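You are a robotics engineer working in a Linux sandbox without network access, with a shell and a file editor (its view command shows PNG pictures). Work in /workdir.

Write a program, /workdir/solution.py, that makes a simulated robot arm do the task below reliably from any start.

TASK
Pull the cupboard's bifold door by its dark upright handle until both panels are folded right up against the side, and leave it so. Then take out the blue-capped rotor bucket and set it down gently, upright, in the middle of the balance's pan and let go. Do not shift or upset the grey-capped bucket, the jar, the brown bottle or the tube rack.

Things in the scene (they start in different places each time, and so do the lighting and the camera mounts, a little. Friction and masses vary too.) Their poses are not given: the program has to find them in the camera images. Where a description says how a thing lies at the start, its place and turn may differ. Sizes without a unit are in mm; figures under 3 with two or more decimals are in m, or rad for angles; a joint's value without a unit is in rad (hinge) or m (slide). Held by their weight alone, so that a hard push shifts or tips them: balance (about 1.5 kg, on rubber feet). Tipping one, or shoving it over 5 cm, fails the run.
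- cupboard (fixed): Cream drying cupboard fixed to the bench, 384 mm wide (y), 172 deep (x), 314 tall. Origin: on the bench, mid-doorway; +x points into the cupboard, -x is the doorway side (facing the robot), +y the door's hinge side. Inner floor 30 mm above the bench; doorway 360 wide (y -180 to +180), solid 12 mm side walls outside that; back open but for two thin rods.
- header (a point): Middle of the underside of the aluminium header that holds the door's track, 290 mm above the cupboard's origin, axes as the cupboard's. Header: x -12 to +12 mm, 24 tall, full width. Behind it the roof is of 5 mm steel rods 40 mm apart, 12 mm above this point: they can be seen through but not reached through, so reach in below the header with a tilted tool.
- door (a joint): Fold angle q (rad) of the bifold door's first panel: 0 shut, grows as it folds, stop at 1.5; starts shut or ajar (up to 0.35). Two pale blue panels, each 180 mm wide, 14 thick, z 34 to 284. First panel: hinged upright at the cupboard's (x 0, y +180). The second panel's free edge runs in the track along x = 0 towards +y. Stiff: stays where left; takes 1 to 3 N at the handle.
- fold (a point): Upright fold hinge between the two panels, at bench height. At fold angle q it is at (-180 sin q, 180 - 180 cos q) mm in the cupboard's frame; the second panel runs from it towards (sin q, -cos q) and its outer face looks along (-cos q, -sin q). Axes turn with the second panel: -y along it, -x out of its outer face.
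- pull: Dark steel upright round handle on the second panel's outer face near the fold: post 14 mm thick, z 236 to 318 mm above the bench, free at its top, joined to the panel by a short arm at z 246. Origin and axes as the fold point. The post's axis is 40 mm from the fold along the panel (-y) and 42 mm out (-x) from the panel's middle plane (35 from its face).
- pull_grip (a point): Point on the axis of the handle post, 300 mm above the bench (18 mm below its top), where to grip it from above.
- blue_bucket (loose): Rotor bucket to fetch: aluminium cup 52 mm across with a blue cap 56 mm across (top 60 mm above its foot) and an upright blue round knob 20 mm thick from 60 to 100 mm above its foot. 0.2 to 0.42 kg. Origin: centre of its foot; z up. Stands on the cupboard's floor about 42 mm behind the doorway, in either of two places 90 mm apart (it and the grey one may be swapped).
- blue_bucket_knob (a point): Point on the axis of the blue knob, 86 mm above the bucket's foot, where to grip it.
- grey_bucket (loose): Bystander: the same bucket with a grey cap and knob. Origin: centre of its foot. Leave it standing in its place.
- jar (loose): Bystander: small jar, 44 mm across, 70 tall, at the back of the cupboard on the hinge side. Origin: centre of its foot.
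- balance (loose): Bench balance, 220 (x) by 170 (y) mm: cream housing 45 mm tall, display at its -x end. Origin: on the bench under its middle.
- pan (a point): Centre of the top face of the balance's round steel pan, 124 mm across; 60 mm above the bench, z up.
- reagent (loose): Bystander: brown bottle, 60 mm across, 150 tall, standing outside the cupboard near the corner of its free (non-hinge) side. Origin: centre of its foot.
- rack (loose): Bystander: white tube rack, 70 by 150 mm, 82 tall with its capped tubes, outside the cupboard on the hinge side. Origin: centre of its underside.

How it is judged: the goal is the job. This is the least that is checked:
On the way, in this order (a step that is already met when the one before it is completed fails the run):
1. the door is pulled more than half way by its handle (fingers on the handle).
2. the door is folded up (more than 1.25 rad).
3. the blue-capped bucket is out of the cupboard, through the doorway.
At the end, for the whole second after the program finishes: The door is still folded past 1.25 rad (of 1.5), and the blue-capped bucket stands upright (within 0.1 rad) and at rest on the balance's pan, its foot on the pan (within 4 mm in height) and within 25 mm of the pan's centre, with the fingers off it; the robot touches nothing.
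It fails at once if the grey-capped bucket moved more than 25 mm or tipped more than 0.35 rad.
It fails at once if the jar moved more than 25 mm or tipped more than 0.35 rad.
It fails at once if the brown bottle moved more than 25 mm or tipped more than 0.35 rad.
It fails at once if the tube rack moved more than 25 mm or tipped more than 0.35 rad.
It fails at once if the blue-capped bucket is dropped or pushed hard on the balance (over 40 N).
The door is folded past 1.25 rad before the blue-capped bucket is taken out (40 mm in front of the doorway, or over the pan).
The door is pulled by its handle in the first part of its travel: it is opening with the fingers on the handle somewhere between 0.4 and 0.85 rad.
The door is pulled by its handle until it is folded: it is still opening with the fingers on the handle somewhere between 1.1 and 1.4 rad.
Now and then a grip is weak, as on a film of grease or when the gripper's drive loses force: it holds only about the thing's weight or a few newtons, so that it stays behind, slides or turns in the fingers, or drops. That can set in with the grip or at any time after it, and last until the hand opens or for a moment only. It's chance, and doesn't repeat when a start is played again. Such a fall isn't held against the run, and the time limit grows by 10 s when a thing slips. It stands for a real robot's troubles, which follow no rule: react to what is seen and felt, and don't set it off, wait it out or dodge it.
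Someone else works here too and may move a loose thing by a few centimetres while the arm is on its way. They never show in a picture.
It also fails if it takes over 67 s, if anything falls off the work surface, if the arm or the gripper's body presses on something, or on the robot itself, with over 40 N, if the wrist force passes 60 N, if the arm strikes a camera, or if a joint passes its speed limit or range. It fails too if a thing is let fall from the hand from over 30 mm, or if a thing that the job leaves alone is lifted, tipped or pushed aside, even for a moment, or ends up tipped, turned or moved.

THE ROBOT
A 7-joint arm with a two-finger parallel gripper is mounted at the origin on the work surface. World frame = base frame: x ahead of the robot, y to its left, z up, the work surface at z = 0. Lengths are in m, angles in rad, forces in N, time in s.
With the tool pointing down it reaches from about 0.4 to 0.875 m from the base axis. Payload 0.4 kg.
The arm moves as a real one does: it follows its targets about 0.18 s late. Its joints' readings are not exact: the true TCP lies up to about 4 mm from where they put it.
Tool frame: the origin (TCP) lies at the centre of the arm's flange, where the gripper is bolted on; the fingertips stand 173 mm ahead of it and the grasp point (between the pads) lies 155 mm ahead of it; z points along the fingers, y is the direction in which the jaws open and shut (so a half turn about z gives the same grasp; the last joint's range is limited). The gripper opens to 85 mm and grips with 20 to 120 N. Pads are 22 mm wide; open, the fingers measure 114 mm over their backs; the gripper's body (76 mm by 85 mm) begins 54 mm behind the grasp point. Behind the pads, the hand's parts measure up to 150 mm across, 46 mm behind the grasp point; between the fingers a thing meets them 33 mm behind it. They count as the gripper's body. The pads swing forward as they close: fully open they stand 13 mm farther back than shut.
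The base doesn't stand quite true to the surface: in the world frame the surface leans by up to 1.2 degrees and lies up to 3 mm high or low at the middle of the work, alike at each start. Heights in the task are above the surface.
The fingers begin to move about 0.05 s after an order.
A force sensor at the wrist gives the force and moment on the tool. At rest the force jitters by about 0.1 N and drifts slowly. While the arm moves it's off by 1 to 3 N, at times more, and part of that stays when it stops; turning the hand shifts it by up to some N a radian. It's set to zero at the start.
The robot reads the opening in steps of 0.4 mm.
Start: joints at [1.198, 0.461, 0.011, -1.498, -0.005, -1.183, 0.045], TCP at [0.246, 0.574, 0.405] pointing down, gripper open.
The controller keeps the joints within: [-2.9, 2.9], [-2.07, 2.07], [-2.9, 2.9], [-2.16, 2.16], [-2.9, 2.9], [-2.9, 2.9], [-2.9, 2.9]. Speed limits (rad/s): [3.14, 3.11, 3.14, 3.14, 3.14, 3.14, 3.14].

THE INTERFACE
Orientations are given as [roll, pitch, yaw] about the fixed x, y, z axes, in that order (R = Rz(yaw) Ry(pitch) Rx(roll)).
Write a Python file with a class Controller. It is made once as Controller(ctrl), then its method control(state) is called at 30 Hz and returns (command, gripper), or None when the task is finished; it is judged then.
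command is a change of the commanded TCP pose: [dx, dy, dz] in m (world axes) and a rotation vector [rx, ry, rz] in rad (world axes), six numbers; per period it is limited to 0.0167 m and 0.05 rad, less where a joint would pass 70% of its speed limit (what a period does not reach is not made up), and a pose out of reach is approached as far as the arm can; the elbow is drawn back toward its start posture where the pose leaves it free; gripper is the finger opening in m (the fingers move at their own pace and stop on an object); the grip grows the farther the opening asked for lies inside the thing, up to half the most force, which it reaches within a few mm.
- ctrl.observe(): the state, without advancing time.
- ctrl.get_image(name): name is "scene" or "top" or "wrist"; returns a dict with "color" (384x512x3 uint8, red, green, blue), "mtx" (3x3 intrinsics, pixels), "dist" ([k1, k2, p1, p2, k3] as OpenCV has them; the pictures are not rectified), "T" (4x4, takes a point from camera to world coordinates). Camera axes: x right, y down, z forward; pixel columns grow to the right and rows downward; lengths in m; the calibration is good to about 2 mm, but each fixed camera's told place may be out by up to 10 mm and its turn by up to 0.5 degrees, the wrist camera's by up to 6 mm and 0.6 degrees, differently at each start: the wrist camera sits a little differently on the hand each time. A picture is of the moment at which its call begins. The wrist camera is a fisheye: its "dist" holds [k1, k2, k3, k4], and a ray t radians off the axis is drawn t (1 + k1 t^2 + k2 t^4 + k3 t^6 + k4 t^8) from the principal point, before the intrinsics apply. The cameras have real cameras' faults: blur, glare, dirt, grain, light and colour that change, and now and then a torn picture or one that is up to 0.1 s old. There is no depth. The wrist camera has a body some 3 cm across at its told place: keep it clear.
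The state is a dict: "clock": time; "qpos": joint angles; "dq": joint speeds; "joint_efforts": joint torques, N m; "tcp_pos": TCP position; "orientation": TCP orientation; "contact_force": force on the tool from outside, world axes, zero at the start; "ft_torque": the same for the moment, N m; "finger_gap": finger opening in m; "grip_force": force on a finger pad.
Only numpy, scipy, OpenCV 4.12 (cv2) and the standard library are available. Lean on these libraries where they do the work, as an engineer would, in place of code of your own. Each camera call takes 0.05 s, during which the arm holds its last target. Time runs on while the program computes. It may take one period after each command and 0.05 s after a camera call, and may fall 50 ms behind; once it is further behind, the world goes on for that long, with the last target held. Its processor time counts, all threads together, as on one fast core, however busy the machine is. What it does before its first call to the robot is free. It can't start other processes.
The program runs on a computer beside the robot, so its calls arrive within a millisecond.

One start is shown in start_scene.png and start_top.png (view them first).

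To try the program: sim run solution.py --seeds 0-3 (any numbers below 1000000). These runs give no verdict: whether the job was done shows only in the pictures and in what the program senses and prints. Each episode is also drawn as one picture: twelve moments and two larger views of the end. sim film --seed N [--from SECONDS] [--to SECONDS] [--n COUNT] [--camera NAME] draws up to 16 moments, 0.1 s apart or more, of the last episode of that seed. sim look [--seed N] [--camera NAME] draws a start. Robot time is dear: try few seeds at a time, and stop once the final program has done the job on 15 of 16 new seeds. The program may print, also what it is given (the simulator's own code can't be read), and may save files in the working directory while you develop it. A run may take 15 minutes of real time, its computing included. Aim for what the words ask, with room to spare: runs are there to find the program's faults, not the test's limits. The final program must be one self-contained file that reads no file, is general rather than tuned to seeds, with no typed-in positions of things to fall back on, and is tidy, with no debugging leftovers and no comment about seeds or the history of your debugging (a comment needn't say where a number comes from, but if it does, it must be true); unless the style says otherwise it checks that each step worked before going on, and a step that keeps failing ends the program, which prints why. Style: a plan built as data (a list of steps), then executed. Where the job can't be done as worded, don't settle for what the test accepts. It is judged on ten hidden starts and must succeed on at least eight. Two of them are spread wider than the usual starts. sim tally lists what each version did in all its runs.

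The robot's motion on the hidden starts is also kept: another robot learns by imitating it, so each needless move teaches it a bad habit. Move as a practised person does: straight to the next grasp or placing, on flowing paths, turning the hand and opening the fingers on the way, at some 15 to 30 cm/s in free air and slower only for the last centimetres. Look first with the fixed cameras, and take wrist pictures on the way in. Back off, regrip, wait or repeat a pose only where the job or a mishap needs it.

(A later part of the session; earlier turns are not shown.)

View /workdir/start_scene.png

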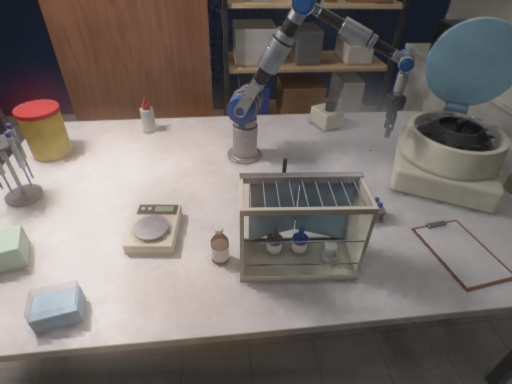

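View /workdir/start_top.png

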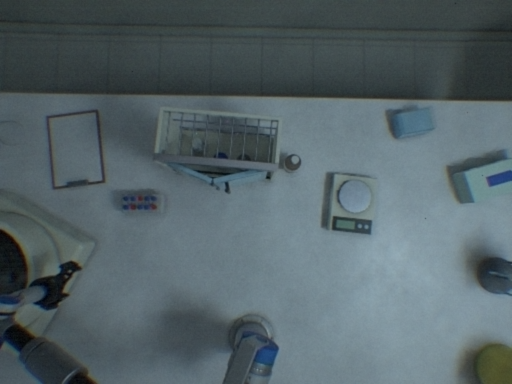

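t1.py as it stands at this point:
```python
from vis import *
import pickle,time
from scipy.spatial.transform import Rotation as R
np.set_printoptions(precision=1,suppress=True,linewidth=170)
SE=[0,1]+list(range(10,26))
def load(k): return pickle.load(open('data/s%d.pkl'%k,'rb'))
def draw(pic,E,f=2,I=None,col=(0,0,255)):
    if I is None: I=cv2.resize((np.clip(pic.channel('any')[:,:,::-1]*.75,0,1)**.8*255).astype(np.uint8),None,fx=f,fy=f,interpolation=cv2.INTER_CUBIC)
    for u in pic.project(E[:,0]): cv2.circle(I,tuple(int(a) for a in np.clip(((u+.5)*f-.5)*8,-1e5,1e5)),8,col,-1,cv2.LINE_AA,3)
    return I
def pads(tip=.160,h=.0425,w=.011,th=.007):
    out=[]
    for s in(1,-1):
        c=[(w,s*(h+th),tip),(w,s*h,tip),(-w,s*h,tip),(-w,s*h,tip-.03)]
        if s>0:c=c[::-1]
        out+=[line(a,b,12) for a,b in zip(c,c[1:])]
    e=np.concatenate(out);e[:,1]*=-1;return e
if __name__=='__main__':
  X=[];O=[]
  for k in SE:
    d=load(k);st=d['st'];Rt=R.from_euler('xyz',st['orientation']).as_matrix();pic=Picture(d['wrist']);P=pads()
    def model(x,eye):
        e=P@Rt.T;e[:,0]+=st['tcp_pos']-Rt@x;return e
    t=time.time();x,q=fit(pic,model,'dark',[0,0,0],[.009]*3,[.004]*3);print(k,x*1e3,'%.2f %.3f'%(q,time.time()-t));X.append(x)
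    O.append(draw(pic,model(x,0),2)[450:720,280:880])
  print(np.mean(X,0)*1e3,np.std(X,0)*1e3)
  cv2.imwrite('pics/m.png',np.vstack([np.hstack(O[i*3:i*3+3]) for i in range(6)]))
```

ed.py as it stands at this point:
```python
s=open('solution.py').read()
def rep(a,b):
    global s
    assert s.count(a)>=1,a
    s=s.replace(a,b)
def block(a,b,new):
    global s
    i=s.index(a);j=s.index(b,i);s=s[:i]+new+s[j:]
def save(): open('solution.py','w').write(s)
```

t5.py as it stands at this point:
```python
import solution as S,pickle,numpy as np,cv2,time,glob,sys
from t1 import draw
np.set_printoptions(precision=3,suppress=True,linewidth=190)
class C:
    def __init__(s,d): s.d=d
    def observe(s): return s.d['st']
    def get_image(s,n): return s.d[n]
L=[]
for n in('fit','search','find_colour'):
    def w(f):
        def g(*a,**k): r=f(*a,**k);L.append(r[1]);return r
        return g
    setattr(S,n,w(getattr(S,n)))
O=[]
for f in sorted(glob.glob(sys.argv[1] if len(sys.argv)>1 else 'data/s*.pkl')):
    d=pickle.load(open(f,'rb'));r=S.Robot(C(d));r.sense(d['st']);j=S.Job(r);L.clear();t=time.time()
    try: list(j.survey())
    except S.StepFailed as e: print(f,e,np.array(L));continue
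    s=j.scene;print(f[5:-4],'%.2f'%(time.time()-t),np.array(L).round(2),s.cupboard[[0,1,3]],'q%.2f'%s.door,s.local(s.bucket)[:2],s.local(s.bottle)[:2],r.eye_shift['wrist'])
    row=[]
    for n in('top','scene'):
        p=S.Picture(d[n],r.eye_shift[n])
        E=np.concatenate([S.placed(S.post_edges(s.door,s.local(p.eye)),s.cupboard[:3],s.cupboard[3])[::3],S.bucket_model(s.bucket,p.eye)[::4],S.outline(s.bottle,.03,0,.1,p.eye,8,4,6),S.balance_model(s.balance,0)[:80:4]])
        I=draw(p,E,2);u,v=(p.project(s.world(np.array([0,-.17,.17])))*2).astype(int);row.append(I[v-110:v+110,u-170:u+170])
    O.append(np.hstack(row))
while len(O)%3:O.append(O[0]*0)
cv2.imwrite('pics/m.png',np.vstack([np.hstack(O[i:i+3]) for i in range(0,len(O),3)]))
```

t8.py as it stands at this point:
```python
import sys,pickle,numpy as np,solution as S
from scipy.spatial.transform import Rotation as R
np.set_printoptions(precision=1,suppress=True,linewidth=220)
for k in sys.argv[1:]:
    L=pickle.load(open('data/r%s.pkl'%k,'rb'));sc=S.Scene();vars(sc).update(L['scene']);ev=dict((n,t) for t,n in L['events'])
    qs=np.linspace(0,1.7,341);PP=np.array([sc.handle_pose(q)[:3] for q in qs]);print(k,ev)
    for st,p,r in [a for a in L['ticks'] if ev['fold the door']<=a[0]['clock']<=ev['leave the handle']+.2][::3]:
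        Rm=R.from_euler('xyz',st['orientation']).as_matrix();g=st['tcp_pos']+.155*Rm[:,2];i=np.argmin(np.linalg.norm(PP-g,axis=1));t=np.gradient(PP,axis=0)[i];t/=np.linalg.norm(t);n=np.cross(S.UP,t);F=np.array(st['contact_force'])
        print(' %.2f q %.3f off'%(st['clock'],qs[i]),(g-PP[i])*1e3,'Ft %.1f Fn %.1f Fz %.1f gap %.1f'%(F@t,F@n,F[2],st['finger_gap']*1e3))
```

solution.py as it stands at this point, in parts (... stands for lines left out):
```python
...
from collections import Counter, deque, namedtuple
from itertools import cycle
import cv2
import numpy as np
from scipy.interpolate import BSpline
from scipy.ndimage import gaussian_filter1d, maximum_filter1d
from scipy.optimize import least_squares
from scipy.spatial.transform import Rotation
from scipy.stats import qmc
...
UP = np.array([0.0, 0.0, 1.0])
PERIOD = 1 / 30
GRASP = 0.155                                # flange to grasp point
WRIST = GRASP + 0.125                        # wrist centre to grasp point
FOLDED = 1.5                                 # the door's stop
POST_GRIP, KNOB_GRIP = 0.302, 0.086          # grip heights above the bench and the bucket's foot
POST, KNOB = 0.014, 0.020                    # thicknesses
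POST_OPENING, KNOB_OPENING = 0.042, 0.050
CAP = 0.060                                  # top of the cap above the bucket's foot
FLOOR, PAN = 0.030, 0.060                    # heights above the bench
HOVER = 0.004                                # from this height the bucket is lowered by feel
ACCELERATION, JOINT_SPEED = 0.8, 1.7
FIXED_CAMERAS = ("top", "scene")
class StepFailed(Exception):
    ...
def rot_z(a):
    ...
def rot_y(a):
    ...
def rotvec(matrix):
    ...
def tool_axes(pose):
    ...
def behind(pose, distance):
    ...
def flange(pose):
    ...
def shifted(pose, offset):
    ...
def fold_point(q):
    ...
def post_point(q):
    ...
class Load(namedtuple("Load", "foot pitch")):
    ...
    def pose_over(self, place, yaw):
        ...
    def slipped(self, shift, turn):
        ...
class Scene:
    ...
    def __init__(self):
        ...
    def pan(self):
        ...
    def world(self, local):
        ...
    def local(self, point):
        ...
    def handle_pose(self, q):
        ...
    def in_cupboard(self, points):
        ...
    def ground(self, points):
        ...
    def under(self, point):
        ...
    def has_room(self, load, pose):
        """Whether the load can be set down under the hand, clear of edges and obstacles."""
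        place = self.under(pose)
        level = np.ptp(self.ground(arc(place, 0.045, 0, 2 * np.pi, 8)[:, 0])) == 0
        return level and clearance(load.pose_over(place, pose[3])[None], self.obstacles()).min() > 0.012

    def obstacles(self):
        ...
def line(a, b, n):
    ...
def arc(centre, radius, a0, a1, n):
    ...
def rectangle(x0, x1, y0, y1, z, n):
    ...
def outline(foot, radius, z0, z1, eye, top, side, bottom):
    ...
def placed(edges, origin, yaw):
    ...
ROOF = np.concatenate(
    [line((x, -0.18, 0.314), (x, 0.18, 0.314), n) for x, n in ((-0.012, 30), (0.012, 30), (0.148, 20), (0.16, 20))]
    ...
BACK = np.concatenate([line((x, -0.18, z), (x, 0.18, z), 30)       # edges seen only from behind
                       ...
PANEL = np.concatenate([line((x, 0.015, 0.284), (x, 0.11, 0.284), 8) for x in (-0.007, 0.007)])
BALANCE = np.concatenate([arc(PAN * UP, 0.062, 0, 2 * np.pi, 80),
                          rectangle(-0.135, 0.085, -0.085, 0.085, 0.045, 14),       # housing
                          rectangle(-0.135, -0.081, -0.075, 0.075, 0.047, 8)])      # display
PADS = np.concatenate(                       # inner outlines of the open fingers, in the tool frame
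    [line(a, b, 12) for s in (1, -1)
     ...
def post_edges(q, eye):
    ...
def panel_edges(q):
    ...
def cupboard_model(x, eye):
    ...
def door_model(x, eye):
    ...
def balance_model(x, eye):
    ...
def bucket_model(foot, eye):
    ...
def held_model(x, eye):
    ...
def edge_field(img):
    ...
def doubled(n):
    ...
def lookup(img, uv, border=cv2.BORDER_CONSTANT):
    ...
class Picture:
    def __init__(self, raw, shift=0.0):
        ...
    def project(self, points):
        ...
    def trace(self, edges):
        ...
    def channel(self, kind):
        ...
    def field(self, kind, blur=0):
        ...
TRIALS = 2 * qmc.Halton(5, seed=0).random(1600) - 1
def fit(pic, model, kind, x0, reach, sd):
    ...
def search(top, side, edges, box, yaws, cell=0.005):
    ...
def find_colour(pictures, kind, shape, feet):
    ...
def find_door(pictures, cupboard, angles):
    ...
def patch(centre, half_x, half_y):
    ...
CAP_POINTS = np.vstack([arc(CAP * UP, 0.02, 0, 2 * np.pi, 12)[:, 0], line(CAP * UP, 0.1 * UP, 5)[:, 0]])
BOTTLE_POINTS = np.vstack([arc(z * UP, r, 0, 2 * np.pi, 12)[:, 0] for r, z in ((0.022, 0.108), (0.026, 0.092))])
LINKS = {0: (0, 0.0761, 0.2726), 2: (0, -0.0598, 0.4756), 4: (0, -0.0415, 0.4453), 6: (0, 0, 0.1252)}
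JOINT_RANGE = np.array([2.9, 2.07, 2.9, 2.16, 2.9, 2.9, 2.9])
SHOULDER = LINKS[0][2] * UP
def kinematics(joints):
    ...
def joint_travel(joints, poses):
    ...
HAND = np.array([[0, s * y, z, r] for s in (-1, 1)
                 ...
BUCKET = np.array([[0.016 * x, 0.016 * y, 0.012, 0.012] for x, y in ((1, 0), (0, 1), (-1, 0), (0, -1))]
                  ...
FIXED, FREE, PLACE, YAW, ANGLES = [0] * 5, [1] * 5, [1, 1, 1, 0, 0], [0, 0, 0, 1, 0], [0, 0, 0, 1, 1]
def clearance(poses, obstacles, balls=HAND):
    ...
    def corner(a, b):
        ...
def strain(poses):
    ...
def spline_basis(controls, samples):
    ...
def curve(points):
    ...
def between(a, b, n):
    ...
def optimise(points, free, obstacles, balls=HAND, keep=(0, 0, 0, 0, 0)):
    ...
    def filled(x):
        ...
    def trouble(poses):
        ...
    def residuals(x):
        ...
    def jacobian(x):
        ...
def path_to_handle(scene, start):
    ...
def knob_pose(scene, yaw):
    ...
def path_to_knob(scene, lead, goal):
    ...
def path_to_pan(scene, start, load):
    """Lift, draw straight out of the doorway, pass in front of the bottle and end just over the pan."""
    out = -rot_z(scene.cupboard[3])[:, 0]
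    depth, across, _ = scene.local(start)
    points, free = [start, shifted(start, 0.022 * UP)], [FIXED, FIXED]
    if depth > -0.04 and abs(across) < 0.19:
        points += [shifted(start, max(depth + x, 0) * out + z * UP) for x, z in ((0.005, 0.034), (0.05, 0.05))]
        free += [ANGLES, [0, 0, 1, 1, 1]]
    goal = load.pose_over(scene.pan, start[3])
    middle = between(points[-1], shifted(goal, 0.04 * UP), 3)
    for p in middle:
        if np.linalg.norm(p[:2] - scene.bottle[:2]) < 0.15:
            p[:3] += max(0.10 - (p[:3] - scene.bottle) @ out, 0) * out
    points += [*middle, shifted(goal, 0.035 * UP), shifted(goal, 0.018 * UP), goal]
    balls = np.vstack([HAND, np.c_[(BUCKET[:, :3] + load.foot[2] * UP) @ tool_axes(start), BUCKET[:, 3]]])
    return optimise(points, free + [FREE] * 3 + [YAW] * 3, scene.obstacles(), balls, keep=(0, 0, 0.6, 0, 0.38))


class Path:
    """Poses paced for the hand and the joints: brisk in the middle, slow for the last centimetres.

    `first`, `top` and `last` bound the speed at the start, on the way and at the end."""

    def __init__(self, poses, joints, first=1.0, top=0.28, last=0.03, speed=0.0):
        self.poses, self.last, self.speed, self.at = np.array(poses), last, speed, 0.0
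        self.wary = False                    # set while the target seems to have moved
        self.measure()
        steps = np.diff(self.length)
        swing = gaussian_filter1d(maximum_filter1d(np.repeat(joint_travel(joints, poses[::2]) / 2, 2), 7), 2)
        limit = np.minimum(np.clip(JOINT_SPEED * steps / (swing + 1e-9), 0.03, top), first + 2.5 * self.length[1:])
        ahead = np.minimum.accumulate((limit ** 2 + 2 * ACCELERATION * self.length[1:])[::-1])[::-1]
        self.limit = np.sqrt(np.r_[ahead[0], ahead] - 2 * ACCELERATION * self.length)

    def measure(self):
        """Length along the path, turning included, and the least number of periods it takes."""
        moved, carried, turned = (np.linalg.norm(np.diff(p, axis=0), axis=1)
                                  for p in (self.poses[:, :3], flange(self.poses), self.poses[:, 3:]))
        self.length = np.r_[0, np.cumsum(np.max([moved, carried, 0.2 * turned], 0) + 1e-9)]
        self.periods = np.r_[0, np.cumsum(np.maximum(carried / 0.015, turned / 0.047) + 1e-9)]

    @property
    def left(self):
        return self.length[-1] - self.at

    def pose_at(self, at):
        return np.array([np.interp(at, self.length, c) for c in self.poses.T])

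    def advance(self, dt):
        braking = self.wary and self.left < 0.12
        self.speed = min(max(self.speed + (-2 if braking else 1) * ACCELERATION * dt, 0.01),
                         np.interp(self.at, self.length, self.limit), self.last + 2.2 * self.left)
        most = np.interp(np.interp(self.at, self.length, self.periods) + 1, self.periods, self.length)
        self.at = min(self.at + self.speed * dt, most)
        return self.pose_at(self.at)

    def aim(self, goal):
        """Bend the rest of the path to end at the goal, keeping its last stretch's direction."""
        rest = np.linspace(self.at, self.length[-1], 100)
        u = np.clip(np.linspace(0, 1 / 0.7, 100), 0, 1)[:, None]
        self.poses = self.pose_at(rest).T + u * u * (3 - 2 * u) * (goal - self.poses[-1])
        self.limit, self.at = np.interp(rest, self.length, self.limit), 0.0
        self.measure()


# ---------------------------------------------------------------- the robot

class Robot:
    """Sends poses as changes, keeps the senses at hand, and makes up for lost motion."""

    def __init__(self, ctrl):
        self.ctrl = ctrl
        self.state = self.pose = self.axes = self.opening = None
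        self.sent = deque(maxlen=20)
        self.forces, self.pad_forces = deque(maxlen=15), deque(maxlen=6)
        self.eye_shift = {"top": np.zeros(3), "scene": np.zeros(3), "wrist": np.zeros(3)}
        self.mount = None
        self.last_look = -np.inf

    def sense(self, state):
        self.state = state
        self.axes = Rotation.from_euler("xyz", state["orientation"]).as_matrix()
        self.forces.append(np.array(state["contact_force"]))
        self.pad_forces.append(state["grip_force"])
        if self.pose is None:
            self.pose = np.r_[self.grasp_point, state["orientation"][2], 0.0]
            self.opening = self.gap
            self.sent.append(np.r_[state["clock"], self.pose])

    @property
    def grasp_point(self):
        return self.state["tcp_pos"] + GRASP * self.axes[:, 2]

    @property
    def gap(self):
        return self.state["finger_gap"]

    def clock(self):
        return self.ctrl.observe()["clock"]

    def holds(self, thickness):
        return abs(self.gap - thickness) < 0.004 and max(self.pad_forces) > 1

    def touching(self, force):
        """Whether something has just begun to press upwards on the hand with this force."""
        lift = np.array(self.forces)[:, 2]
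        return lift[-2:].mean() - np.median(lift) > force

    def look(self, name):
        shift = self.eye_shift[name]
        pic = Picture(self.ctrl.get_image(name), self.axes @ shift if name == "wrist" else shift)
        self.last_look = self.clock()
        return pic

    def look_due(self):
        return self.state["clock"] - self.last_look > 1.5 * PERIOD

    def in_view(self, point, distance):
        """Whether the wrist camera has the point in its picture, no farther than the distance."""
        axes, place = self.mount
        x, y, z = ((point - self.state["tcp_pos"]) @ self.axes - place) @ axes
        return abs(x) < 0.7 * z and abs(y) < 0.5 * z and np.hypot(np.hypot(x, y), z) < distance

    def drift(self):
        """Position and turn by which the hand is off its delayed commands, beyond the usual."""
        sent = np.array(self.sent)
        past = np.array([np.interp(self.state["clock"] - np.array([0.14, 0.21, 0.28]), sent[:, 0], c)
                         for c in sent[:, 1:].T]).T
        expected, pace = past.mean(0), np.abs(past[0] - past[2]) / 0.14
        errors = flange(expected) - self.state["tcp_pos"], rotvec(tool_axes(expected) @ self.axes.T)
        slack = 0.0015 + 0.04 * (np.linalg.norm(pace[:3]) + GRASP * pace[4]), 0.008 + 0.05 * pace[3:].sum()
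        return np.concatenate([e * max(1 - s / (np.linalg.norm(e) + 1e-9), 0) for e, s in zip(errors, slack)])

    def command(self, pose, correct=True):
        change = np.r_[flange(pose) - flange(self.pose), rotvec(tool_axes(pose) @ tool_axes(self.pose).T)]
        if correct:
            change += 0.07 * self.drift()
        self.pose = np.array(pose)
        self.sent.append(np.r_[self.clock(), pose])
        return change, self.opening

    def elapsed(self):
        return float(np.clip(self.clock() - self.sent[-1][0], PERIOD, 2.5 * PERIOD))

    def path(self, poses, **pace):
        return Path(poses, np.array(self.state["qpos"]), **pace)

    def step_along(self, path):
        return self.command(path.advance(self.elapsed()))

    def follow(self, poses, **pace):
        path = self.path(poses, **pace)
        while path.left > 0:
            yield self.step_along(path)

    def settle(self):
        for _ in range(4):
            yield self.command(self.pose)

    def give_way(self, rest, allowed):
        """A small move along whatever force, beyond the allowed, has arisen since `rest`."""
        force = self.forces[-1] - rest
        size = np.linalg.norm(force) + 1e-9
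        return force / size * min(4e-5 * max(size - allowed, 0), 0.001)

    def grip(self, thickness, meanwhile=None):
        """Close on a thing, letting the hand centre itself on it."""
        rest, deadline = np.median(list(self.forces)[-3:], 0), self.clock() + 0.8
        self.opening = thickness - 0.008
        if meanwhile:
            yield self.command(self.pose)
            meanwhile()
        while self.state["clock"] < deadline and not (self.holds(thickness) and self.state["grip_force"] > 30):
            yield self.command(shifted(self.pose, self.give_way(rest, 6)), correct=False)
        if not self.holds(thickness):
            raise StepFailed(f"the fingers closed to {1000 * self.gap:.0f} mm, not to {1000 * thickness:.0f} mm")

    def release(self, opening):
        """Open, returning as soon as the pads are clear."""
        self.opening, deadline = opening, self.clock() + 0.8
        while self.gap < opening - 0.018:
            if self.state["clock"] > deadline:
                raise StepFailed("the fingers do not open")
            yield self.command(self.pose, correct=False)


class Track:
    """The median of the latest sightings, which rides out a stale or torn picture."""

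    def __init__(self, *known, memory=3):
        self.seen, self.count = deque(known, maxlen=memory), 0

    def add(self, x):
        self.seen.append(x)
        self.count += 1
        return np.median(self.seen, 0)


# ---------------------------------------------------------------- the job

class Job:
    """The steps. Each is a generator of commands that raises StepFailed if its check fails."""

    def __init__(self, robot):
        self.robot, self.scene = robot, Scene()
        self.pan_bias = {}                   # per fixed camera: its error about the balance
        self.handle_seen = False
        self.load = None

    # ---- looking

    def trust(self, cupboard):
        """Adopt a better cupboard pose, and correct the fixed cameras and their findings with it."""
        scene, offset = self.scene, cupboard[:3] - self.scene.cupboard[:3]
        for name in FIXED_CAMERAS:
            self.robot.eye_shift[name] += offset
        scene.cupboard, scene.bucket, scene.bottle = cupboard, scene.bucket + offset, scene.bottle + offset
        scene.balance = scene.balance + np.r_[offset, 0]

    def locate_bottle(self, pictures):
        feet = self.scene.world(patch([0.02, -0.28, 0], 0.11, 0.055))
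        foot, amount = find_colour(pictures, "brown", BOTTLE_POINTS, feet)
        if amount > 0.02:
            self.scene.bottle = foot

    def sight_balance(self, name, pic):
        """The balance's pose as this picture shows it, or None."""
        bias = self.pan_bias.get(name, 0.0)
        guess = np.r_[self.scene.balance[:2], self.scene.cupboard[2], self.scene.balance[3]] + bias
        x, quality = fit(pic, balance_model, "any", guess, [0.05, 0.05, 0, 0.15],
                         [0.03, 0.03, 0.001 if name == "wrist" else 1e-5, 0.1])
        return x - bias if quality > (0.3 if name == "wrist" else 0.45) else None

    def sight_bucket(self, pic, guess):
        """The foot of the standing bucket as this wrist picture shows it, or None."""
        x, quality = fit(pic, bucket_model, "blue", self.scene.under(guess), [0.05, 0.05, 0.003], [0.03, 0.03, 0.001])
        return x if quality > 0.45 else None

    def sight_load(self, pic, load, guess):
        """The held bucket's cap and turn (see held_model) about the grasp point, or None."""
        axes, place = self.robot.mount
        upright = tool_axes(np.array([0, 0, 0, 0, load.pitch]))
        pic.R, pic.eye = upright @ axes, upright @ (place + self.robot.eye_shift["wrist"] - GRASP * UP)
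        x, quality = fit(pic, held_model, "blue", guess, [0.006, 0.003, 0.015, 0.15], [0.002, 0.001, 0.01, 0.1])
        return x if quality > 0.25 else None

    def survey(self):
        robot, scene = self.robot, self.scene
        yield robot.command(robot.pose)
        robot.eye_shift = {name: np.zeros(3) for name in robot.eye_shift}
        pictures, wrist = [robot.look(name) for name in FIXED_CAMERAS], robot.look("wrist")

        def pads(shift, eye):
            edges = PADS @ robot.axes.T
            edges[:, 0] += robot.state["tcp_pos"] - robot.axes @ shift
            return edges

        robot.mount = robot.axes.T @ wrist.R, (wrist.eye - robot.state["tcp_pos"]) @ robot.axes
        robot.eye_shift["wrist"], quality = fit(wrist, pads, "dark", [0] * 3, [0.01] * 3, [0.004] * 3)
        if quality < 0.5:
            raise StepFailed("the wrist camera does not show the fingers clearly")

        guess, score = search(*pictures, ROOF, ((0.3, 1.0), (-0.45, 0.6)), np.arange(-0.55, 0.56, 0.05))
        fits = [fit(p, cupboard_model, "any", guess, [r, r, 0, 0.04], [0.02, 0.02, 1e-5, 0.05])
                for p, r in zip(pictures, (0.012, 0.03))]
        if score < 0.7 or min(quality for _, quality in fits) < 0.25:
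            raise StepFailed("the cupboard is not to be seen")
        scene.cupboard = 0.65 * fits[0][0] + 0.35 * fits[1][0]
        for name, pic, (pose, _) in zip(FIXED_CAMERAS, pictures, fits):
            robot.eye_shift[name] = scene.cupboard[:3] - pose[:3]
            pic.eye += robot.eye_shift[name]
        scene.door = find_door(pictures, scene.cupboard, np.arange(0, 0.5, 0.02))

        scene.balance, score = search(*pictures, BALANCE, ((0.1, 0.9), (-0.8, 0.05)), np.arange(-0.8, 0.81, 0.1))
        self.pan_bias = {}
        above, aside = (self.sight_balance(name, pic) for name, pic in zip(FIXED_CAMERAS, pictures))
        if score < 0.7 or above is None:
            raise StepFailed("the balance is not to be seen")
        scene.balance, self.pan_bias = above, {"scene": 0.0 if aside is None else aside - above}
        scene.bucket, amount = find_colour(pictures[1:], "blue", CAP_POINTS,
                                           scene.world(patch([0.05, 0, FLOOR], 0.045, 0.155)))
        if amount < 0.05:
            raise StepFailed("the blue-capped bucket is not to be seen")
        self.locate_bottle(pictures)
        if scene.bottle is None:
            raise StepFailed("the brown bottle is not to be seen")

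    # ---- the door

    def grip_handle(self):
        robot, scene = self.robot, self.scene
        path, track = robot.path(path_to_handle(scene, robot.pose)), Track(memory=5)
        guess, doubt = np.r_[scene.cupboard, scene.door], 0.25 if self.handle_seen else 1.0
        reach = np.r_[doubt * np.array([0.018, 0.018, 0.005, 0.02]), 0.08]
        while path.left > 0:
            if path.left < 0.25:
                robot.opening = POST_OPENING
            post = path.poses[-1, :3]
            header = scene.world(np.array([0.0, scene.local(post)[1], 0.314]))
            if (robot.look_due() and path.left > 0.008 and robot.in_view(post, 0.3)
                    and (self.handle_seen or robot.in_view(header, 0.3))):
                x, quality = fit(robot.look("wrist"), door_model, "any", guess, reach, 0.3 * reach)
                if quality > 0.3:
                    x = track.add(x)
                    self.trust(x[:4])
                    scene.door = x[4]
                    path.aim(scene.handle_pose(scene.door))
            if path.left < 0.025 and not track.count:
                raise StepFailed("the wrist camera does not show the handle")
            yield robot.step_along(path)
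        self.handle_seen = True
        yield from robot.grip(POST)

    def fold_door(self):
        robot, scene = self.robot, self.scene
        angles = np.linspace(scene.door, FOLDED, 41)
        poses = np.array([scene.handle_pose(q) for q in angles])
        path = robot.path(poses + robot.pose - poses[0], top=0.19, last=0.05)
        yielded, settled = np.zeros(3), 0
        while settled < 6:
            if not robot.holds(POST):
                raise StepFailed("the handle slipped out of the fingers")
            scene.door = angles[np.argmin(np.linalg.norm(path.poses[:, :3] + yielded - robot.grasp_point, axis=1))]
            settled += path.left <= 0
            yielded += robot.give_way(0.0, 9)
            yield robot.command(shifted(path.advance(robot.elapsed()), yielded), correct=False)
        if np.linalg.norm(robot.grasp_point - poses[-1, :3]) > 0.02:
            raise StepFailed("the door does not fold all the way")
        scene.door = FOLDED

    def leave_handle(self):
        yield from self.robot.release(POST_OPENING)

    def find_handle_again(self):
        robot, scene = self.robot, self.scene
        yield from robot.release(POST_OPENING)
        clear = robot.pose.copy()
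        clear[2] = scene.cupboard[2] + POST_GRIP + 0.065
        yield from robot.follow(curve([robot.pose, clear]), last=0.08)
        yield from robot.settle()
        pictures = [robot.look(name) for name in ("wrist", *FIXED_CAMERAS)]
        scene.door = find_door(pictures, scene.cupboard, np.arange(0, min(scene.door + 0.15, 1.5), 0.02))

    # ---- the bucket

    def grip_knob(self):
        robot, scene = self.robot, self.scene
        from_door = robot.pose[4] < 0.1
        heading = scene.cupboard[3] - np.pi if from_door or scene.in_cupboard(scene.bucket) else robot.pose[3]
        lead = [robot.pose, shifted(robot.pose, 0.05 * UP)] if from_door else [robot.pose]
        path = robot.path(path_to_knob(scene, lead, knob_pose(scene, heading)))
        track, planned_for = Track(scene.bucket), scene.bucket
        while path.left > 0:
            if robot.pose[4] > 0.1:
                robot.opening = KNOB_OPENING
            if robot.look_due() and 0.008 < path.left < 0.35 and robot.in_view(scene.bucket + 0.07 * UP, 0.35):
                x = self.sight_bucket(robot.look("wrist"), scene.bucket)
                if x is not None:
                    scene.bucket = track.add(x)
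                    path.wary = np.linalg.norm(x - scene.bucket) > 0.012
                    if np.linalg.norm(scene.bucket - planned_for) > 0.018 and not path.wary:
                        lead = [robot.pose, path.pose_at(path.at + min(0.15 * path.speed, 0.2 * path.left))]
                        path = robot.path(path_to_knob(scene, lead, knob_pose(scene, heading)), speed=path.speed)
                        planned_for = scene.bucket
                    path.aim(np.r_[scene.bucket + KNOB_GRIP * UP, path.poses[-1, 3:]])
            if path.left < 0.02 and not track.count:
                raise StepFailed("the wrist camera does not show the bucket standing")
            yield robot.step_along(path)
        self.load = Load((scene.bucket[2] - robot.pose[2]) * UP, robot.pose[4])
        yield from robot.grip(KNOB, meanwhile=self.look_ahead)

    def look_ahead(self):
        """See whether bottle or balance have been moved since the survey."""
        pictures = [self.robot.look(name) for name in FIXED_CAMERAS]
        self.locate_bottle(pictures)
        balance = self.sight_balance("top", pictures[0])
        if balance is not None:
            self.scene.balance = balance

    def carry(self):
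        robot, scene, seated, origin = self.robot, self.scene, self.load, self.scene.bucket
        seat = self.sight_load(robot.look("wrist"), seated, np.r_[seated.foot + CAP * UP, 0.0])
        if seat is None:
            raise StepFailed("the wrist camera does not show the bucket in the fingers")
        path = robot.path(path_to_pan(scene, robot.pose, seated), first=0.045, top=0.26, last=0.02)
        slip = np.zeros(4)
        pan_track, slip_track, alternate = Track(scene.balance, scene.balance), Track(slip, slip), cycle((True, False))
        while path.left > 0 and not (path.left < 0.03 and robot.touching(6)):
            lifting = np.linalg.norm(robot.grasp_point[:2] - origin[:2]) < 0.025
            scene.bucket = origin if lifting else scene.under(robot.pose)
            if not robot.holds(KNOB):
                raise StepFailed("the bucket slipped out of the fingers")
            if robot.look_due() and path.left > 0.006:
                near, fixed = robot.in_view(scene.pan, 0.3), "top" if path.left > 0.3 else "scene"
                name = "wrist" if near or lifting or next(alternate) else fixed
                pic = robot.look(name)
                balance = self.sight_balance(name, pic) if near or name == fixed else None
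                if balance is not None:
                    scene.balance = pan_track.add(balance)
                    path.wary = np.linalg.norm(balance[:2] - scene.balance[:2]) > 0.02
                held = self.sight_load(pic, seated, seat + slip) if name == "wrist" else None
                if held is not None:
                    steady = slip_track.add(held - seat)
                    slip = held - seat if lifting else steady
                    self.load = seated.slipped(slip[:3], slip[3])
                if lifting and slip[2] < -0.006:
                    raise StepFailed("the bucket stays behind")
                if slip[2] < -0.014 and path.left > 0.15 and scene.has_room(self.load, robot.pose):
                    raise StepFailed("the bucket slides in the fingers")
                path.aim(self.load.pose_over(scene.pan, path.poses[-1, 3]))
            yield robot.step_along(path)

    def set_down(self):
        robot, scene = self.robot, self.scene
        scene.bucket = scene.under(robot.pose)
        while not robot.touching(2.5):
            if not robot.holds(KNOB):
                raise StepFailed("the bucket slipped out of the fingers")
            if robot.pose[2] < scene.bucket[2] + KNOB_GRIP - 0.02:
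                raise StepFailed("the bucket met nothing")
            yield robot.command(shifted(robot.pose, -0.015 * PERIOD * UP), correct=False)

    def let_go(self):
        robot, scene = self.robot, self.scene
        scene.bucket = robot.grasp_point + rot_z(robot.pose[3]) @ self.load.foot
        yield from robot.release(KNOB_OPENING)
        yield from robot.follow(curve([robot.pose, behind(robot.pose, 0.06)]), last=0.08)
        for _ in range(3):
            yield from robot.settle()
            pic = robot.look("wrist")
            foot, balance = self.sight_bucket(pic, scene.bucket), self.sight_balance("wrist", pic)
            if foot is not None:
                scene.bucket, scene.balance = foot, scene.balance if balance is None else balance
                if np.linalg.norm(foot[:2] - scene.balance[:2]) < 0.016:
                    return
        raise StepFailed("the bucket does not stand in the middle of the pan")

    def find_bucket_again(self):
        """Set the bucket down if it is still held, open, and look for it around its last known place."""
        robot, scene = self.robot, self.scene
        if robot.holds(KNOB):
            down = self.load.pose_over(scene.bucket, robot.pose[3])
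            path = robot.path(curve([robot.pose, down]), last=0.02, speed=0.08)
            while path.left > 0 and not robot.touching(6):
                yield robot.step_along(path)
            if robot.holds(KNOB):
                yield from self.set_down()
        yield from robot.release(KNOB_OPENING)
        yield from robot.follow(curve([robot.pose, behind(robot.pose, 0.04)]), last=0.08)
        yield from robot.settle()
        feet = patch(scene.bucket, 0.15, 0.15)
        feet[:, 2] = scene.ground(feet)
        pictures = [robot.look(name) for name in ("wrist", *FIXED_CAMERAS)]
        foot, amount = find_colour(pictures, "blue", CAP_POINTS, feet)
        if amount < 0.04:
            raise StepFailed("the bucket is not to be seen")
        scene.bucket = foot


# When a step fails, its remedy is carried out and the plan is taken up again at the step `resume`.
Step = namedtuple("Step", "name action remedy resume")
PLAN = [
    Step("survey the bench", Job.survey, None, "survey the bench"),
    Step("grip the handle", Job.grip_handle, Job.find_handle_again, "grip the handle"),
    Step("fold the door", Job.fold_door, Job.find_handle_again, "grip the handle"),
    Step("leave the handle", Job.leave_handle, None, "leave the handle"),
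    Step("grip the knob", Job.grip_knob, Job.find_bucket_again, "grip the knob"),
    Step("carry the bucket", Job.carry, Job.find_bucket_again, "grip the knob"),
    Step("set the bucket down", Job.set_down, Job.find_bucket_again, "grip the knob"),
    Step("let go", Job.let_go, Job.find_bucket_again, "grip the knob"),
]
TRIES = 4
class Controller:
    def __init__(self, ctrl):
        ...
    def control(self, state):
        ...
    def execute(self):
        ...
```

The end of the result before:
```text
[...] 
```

```bash
cd /workdir && cat > t9.py <<'E'
import solution as S,pickle,numpy as np,cv2,sys
from t1 import draw
np.set_printoptions(precision=0,suppress=True,linewidth=190)
L=pickle.load(open('data/ri32.pkl','rb'))
r=S.Robot(None);r.sense(L['ticks'][0][0]);w=L['pics'][2][0]['T'];r.mount=r.axes.T@w[:3,:3],(w[:3,3]-r.state['tcp_pos'])@r.axes;r.eye_shift['wrist']=L['fits'][0][7];j=S.Job(r)
O=[]
for f in L['fits']:
    if f[2]=='held_model' and 25<f[1]<31.7:
        raw=L['pics'][f[0]][0];pic=S.Picture(dict(raw,color=cv2.imdecode(raw['color'],1)));load=S.Load(np.array([0,0,-.086]),.3);g=np.r_[0,-.002,-.027,0]
        x=j.sight_load(pic,load,g)
        a=S.fit(pic,S.held_model,'blue',g,[.006,.003,.015,.15],[.002,.001,.01,.1]);b=S.fit(pic,S.held_model,'blue',g,[.001,.001,.002,.02],[.002,.001,.01,.1])
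        print('%.1f'%f[1],a[0]*1e3,'%.2f'%a[1],b[0]*1e3,'%.2f'%b[1])
        if len(O)<8: O+=[draw(pic,S.held_model(x,pic.eye),2)[300:720,380:760] for x in (f[7],b[0])]
cv2.imwrite('pics/m.png',np.vstack([np.hstack(O[::2]),np.hstack(O[1::2])]))
E
python3 t9.py
```

View /workdir/pics/m.png

```text
25.7 [  -6.   -4.  -33. -206.] 0.36 [  1.  -2. -27. -77.] 0.45
25.8 [  -6.   -4.  -33. -197.] 0.36 [  1.  -2. -27. -74.] 0.44
26.0 [  -6.   -4.  -33. -205.] 0.35 [  1.  -2. -27. -54.] 0.42
30.1 [  -5.   -4.  -34. -165.] 0.33 [  2.  -2. -28. -60.] 0.43
30.2 [  -6.   -4.  -34. -168.] 0.36 [  2.  -2. -28. -61.] 0.43
30.3 [  -6.   -4.  -34. -177.] 0.35 [  2.  -2. -28. -55.] 0.43
30.4 [  -6.   -4.  -34. -187.] 0.37 [  1.  -2. -28. -64.] 0.44
30.5 [  -5.   -4.  -34. -218.] 0.33 [  2.  -2. -28. -41.] 0.44
30.7 [  -4.   -3.  -32. -214.] 0.31 [  2.  -2. -28. -47.] 0.43
30.8 [  -5.   -3.  -33. -169.] 0.34 [  2.  -2. -28. -35.] 0.43
30.9 [  -5.   -3.  -32. -197.] 0.34 [  2.  -2. -28. -36.] 0.46
31.0 [  -5.   -3.  -33. -158.] 0.33 [  2.  -2. -27. -40.] 0.45
31.1 [  2.  -2. -27. -22.] 0.45 [  2.  -2. -27. -37.] 0.44
31.4 [  2.  -2. -27. -29.] 0.46 [  2.  -2. -27. -42.] 0.46
31.6 [  2.  -2. -27. -41.] 0.48 [  2.  -2. -27. -41.] 0.48
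```

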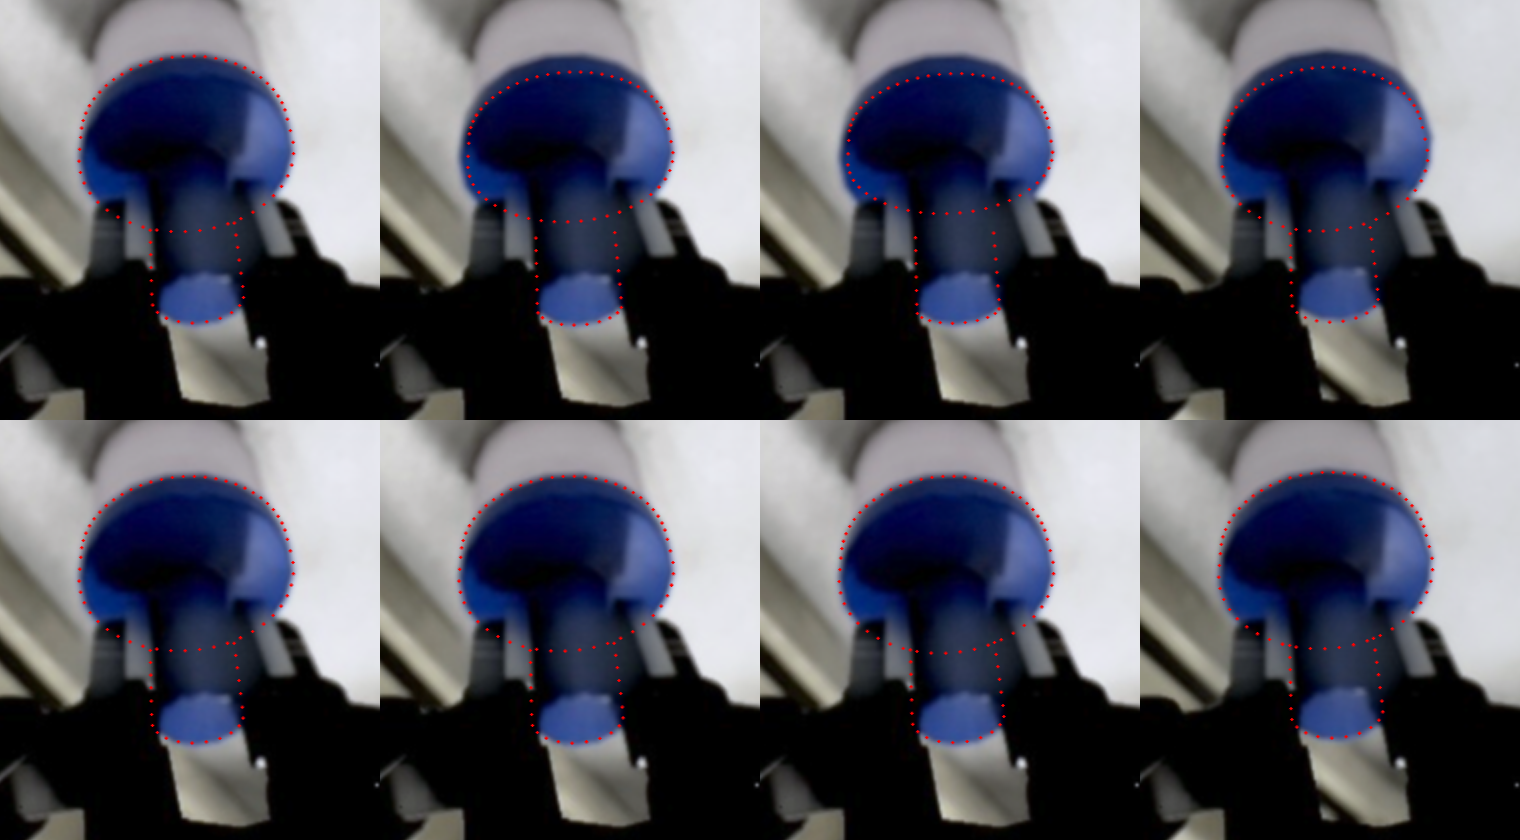

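```bash
cd /workdir && cat > e10.py <<'E'
from ed import *
rep('''        x, quality = fit(pic, held_model, "blue", guess, [0.006, 0.003, 0.015, 0.15], [0.002, 0.001, 0.01, 0.1])
        return x if quality > 0.25 else None
''','''        reach, sd = np.array([0.006, 0.003, 0.015, 0.15]), [0.002, 0.001, 0.01, 0.1]
        fits = [fit(pic, held_model, "blue", guess, reach, sd)]
        if (np.abs(fits[0][0] - guess) > 0.3 * reach).any():       # a slip, or the cap's inner rim
            fits.append(fit(pic, held_model, "blue", guess, 0.15 * reach, sd))
        x, quality = max(fits, key=lambda result: result[1])
        return x if quality > 0.25 else None
''')
rep('''        """Whether the load can be set down under the hand, clear of edges and obstacles."""
        place = self.under(pose)
        level = np.ptp(self.ground(arc(place, 0.045, 0, 2 * np.pi, 8)[:, 0])) == 0
        return level and clearance(load.pose_over(place, pose[3])[None], self.obstacles()).min() > 0.012
''','''        """Whether the load can be set down under the hand: in easy reach, clear of edges and obstacles."""
        place = self.under(pose)
        down = load.pose_over(place, pose[3])[None]
        level = np.ptp(self.ground(arc(place, 0.045, 0, 2 * np.pi, 8)[:, 0])) == 0
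        return level and strain(down).max() < 0.015 and clearance(down, self.obstacles()).min() > 0.012
''')
save()
E
python3 e10.py; cat > armcl.py <<'E'
import sys,pickle,numpy as np,solution as S
def pts(j):
    frame,point,o=np.eye(3),np.zeros(3),[]
    for i,sign in enumerate((1,1,1,-1,1,-1,1)):
        frame=frame@(S.rot_y if i%2 else S.rot_z)(sign*j[i])
        if i in S.LINKS: point=point+frame@S.LINKS[i];o.append(point)
    return o
def armcl(Q,sc):
    ob=sc.obstacles()[:8];out=[]
    for q in Q:
        s,e,w,f=pts(q);P=np.vstack([np.linspace(s,e,8)[3:],np.linspace(e,w,14)])
        c=S.clearance(np.c_[P,np.zeros((len(P),2))],ob,np.zeros((1,4)))[:,0];out.append((c.min(),*np.unravel_index(c.argmin(),c.shape),e[2]))
    return np.array(out)
if __name__=='__main__':
  for k in sys.argv[1:]:
    L=pickle.load(open('data/r%s.pkl'%k,'rb'));sc=S.Scene();vars(sc).update(L['scene']);t0=[t for t,n in L['events'] if n=='grip the knob'][0]
    T=[a[0] for a in L['ticks'] if a[0]['clock']>t0][::2];Q=np.array([a['qpos'] for a in T]);o=armcl(Q,sc);i=o[:,0].argmin()
    print(k,'axis-to-cupboard %.0f mm at t=%.1f pt %d obst %d; elbow z min %.2f; q3 min %.2f q4 min %.2f'%(o[i,0]*1e3,T[i]['clock'],o[i,1],o[i,2],o[:,3].min(),Q[:,2].min(),Q[:,3].min()))
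E
python3 armcl.py 0 11 12 18 30 31 32 33 i32; python3 t9.py | head -0; python3 - <<'E'
import solution as S,numpy as np
print(S.strain(np.array([[.3807,.0274,.09,-2.17,.54],[.3916,.021,.0915,-2.17,.3]])))
E
```

```text
0 axis-to-cupboard 120 mm at t=11.0 pt 18 obst 0; elbow z min 0.64; q3 min -0.76 q4 min -2.14
11 axis-to-cupboard 113 mm at t=11.6 pt 18 obst 0; elbow z min 0.67; q3 min -1.35 q4 min -2.15
12 axis-to-cupboard 96 mm at t=11.5 pt 18 obst 0; elbow z min 0.66; q3 min -0.46 q4 min -2.15
18 axis-to-cupboard 112 mm at t=10.1 pt 18 obst 0; elbow z min 0.67; q3 min -0.56 q4 min -2.12
30 axis-to-cupboard 112 mm at t=11.4 pt 18 obst 0; elbow z min 0.69; q3 min -0.43 q4 min -2.14
31 axis-to-cupboard 102 mm at t=11.6 pt 18 obst 7; elbow z min 0.69; q3 min -0.43 q4 min -2.14
32 axis-to-cupboard 126 mm at t=10.1 pt 18 obst 0; elbow z min 0.65; q3 min -0.81 q4 min -2.15
33 axis-to-cupboard 111 mm at t=11.1 pt 18 obst 0; elbow z min 0.65; q3 min -0.52 q4 min -2.13
i32 axis-to-cupboard 109 mm at t=16.0 pt 18 obst 0; elbow z min 0.48; q3 min -1.55 q4 min -2.16
[[0.06658613 0.        ]
 [0.02627635 0.        ]]
Exception ignored on flushing sys.stdout:
BrokenPipeError: [Errno 32] Broken pipe
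```

```bash
cd /workdir && cat kin.py ksim.py | head -120; python3 t5.py 2>&1 | tail -22; awk 'length>118{print FILENAME": "FNR": "length}' solution.py; python3 -m pyflakes solution.py
```

```text
import numpy as np,cv2
from scipy.spatial.transform import Rotation as R
LIM=np.array([2.9,2.07,2.9,2.16,2.9,2.9,2.9]);Q0=np.array([1.198,0.461,0.011,-1.498,-0.005,-1.183,0.045])
OFF={0:np.array([0,.0761,.2726]),2:np.array([0,-.0598,.4756]),4:np.array([0,-.0415,.4453]),6:np.array([0,0,.1252])}
SG=(1,1,1,-1,1,-1,1);FL=np.diag([-1.,-1,1])
def fk(q,full=False):
    Rm=np.eye(3);p=np.zeros(3);O=[];A=[];Rs=[]
    for i in range(7):
        c,s=np.cos(SG[i]*q[i]),np.sin(SG[i]*q[i])
        if i==4: pass
        O.append(p);A.append(SG[i]*Rm[:,2 if i%2==0 else 1])
        Rm=Rm@(np.array([[c,-s,0],[s,c,0],[0,0,1]]) if i%2==0 else np.array([[c,0,s],[0,1,0],[-s,0,c]]));Rs.append(Rm)
        if i in OFF: p=p+Rm@OFF[i]
    A=np.array(A);O=np.array(O)
    J=np.vstack([np.cross(A,p-O).T,A.T])
    if full: return p,Rm@FL,O,Rs
    return p,Rm@FL,J
def step(q,c,W=np.array([0,0,.02,0,0,0,0]),lam=.02,wr=1.,it=3,vm=.7*3.14/30):
    p,Rm,J=fk(q);pt=p+c[:3];Rt=cv2.Rodrigues(c[3:].copy())[0]@Rm;q1=q.copy()
    S=np.array([1,1,1,wr,wr,wr])
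    for k in range(it):
        p,Rm,J=fk(q1);e=np.r_[pt-p,cv2.Rodrigues(Rt@Rm.T)[0].ravel()]*S;J=J*S[:,None]
        free=np.ones(7,bool);fix=np.zeros(7)
        for _ in range(3):
            Jf=J*free;P=Jf.T@np.linalg.inv(Jf@Jf.T+lam**2*np.eye(6));d=P@(e-J@fix)+fix
            if k==0: d=d+(np.diag(free*1.)-P@Jf)@(W*(Q0-q1))
            over=(np.abs(q1+d)>LIM+1e-9)&free
            if not over.any():break
            fix[over]=(np.clip(q1+d,-LIM,LIM)-q1)[over];free&=~over
        q1=np.clip(q1+d,-LIM,LIM)
    d=q1-q;m=np.abs(d).max()/vm
    return q+d/max(1,m)
import sys,time,pickle,cv2
from plan import *
import kin
np.set_printoptions(precision=2,suppress=True,linewidth=200)
def flange(s): return behind(s,GRASP)[...,:3]
def run(path,q,log):
    ds=np.maximum(np.linalg.norm(np.diff(path[:,:3],axis=0),axis=1),.19*np.linalg.norm(np.diff(path[:,3:],axis=0),axis=1))
    from scipy.ndimage import maximum_filter1d,gaussian_filter1d
    qq=q.copy();D=[]
    for a in path[2::2]:
        f,Rm,_=kin.fk(qq);q1=kin.step(qq,np.r_[flange(a)-f,cv2.Rodrigues(tool_axes(a)@Rm.T)[0].ravel()],W=np.array([0,0,.019,.06,.03,.09,0])*WS,lam=.012,vm=10);D.append(np.abs(q1-qq).max());qq=q1
    D=np.interp(np.arange(len(ds)),np.arange(len(D))*2+.5,D)/2
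    ds=np.maximum(ds,gaussian_filter1d(maximum_filter1d(D,9),2)*.17)
    S=np.r_[0,np.cumsum(ds)];s=0;v=0;prev=path[0];err=0;n=0
    while s<S[-1]:
        v=min(.27,v+.7/30,.03+2*(S[-1]-s));s=min(S[-1],s+v/30)
        p=np.array([np.interp(s,S,path[:,j]) for j in range(5)])
        f,Rm,_=kin.fk(q);R0=tool_axes(prev);R1=tool_axes(p)
        c=np.r_[flange(p)-flange(prev)+.08*(flange(prev)-f),cv2.Rodrigues(R1@R0.T)[0].ravel()+.08*cv2.Rodrigues(R0@Rm.T)[0].ravel()]
        q=kin.step(q,c,W=np.array([0,0,.019,.06,.03,.09,0])*WS,lam=.012);prev=p
        f,Rm,O,Rs=kin.fk(q,True);e=np.linalg.norm(f+Rm[:,2]*GRASP-p[:3]);err=max(err,e);n+=1
        log.append((q,p,e,O))
    return q,err,e,n/30
WS=float(sys.argv[2]) if len(sys.argv)>2 else 1
import os;P.update(eval('dict(%s)'%os.environ.get('P','')))
rng=np.random.default_rng(1)
L=[]
while len(L)<60:
    c=np.array([rng.uniform(.46,.70),rng.uniform(-.08,.24),rng.uniform(-.28,.28)]);b=np.array([rng.uniform(.33,.62),rng.uniform(-.55,-.24),rng.uniform(-.4,.4)])
    if np.hypot(*c[:2])>.49 and (rot_z(-c[2])@np.r_[b[:2]-c[:2],0])[1]<-.34 and (rot_z(-c[2])@np.r_[b[:2]-c[:2],0])[0]<.1: L.append((c,b))
ST=[]
for i,(c,b) in enumerate(L):
  if len(sys.argv)>1 and sys.argv[1]!='all' and i!=int(sys.argv[1]): continue
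  for slot in(0,-.09):
    sc=Scene();sc.cupboard=np.r_[c[:2],0,c[2]];sc.door=rng.uniform(0,.35);sc.balance=np.r_[b[:2],0,b[2]];sc.bucket=sc.world(np.array([.042,slot,.03])+(i%4==0)*np.r_[np.random.default_rng(i).uniform(-.02,.02,2),0]);sc.bottle=sc.world(np.array([-.025,-.245,0]))
    q=kin.Q0.copy();f,Rm,_=kin.fk(q);s=np.r_[f+Rm[:,2]*GRASP,1.166,0];log=[];out=[];T=[]
    t=time.time();p=path_to_handle(sc,s);T.append(time.time()-t);q,*e=run(p,q,log)
    p=np.array([sc.handle_pose(a) for a in np.linspace(sc.door,FOLDED,60)]);q,*e=run(p,q,log);sc.door=FOLDED;s=p[-1]
    t=time.time();g=knob_pose(sc,c[2]-np.pi);p=path_to_knob(sc,[s,shifted(s,.05*UP)],g);T.append(time.time()-t);n0=len(log);q,*e1=run(p,q,log);qg=q;ob=sc.obstacles()
    c1=clearance(p[25:],ob).min((0,1))
    t=time.time();p2=path_to_pan(sc,g,KNOB_GRIP);T.append(time.time()-t);q,*e2=run(p2,q,log)
    c2=clearance(p2[20:-40],ob,loaded_hand(g[4],KNOB_GRIP)).min((0,1))
    # forearm against the obstacles
    
    fa=min(clearance(np.c_[np.linspace(O[4],O[5],8),np.zeros((8,2))],ob[:11],np.array([[0,0,0,.05]])).min() for _,_,_,O in log[n0::3])
    ST.append([g[3]+np.pi-c[2],e1[0]*1e3,e1[2],c1.min()*1e3,e2[0]*1e3,e2[2],c2.min()*1e3,g[4]-p2[:,4].min(),(p2[:,2].max()-.085)*1e3,fa*1e3,qg[6]])
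    if max(e1[0],e2[0])>.004 or min(c1.min(),c2.min())<.008 or len(sys.argv)>1 and sys.argv[1]!='all': print('%2d'%i,slot,c,'az%.2f p%.2f'%(g[3]+np.pi-c[2],g[4]),'in: e%.0f/%.0f t%.1f cl%.0f@%d'%(e1[0]*1e3,e1[1]*1e3,e1[2],c1.min()*1e3,c1.argmin()),qg[[2,4,5,6]],'out: e%.0f/%.0f t%.1f cl%.0f@%d b%.0f tl%.2f z%.0f az%.2f'%(e2[0]*1e3,e2[1]*1e3,e2[2],c2.min()*1e3,c2.argmin(),c2[10]*1e3,g[4]-p2[:,4].min(),(p2[:,2].max()-.085)*1e3,p2[-1,3]+np.pi),q[[2,4,5,6]],'fa%.0f'%(fa*1e3),(np.array(T)*1e3).astype(int))
    if len(sys.argv)>1 and sys.argv[1]!='all':
        for q,p,e,O in log[n0::5]: print(q,sc.local(p),p[3:],'%.1f'%(e*1e3),'%.3f'%np.linalg.norm(behind(p,WRIST)[:3]-SHOULDER))
print('az ein tin clin eout tout clout tilt z fa q7');print(np.percentile(ST,[0,10,50,90,100],axis=0))
s0 0.62 [0.74 1.33 0.63 0.5  1.52 0.69 0.6  0.17 0.09] [ 0.533  0.102 -0.189] q0.30 [ 0.033 -0.079] [ 0.042 -0.243] [ 0.004 -0.001  0.002]
s1 0.48 [0.91 1.3  0.5  0.61 1.49 0.69 0.58 0.12 0.09] [0.64  0.188 0.181] q0.10 [0.041 0.013] [ 0.026 -0.235] [0.004 0.004 0.001]
s10 0.60 [0.88 1.34 0.57 0.56 1.5  0.67 0.58 0.19 0.06] [ 0.561 -0.044 -0.144] q0.18 [ 0.037 -0.075] [ 0.006 -0.231] [ 0.005  0.004 -0.003]
s11 0.59 [0.93 1.38 0.65 0.6  1.39 0.51 0.74 0.17 0.09] [ 0.478  0.16  -0.185] q0.04 [ 0.049 -0.079] [ 0.038 -0.247] [ 0.006 -0.001 -0.001]
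s12 0.60 [0.94 1.47 0.74 0.67 1.57 0.77 0.59 0.2  0.08] [ 0.662  0.001 -0.134] q0.10 [0.045 0.013] [ 0.07  -0.231] [-0.001  0.001  0.004]
s13 0.65 [0.83 1.3  0.66 0.59 1.53 0.7  0.56 0.2  0.14] [ 0.537  0.168 -0.096] q0.04 [ 0.049 -0.075] [ 0.074 -0.247] [ 0.001 -0.003  0.003]
s14 0.66 [0.92 1.09 0.58 0.56 1.39 0.58 0.62 0.25 0.11] [0.596 0.123 0.153] q0.22 [0.045 0.017] [ 0.038 -0.247] [ 0.004 -0.001  0.001]
s15 0.64 [0.94 1.13 0.57 0.55 1.5  0.66 0.61 0.18 0.05] [ 0.527  0.043 -0.178] q0.20 [ 0.029 -0.071] [ 0.022 -0.227] [0.    0.006 0.004]
s16 0.66 [0.92 1.15 0.67 0.49 1.57 0.82 0.64 0.13 0.08] [ 0.513  0.106 -0.057] q0.22 [0.045 0.013] [ 0.03  -0.247] [0.004 0.001 0.004]
s17 0.63 [0.84 1.18 0.51 0.54 1.46 0.65 0.61 0.16 0.1 ] [ 0.648 -0.023 -0.052] q0.06 [0.041 0.013] [ 0.038 -0.247] [-0.002  0.002  0.004]
s18 0.67 [0.91 1.35 0.6  0.64 1.51 0.63 0.69 0.14 0.09] [ 0.586  0.184 -0.168] q0.32 [0.045 0.013] [ 0.054 -0.255] [ 0.005 -0.     0.004]
s19 0.66 [0.9  1.36 0.69 0.53 1.56 0.79 0.66 0.18 0.1 ] [ 0.528  0.194 -0.173] q0.12 [0.049 0.017] [ 0.054 -0.247] [0.003 0.004 0.   ]
s20 0.62 [0.9  1.38 0.66 0.63 1.51 0.66 0.75 0.2  0.1 ] [0.541 0.088 0.01 ] q0.14 [0.037 0.017] [ 0.034 -0.255] [0.001 0.    0.002]
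s21 0.67 [0.94 1.12 0.58 0.57 1.56 0.64 0.65 0.13 0.11] [ 0.609  0.013 -0.163] q0.24 [ 0.041 -0.075] [ 0.018 -0.255] [-0.001  0.     0.002]
s22 0.62 [0.89 1.18 0.61 0.55 1.51 0.64 0.62 0.21 0.14] [0.508 0.088 0.06 ] q0.16 [0.045 0.013] [-0.018 -0.243] [ 0.003 -0.    -0.002]
s23 0.60 [0.9  1.26 0.71 0.46 1.5  0.58 0.66 0.23 0.07] [ 0.562 -0.001 -0.157] q0.24 [0.049 0.017] [ 0.026 -0.231] [ 0.002 -0.     0.005]
s24 0.62 [0.89 1.44 0.72 0.64 1.54 0.67 0.61 0.19 0.14] [0.551 0.159 0.005] q0.20 [ 0.049 -0.075] [ 0.046 -0.251] [-0.003  0.005 -0.002]
s25 0.58 [0.88 1.24 0.65 0.65 1.54 0.66 0.6  0.16 0.05] [ 0.626  0.081 -0.051] q0.00 [ 0.041 -0.071] [ 0.046 -0.243] [0.004 0.004 0.001]
solution.py: 975: 119
```

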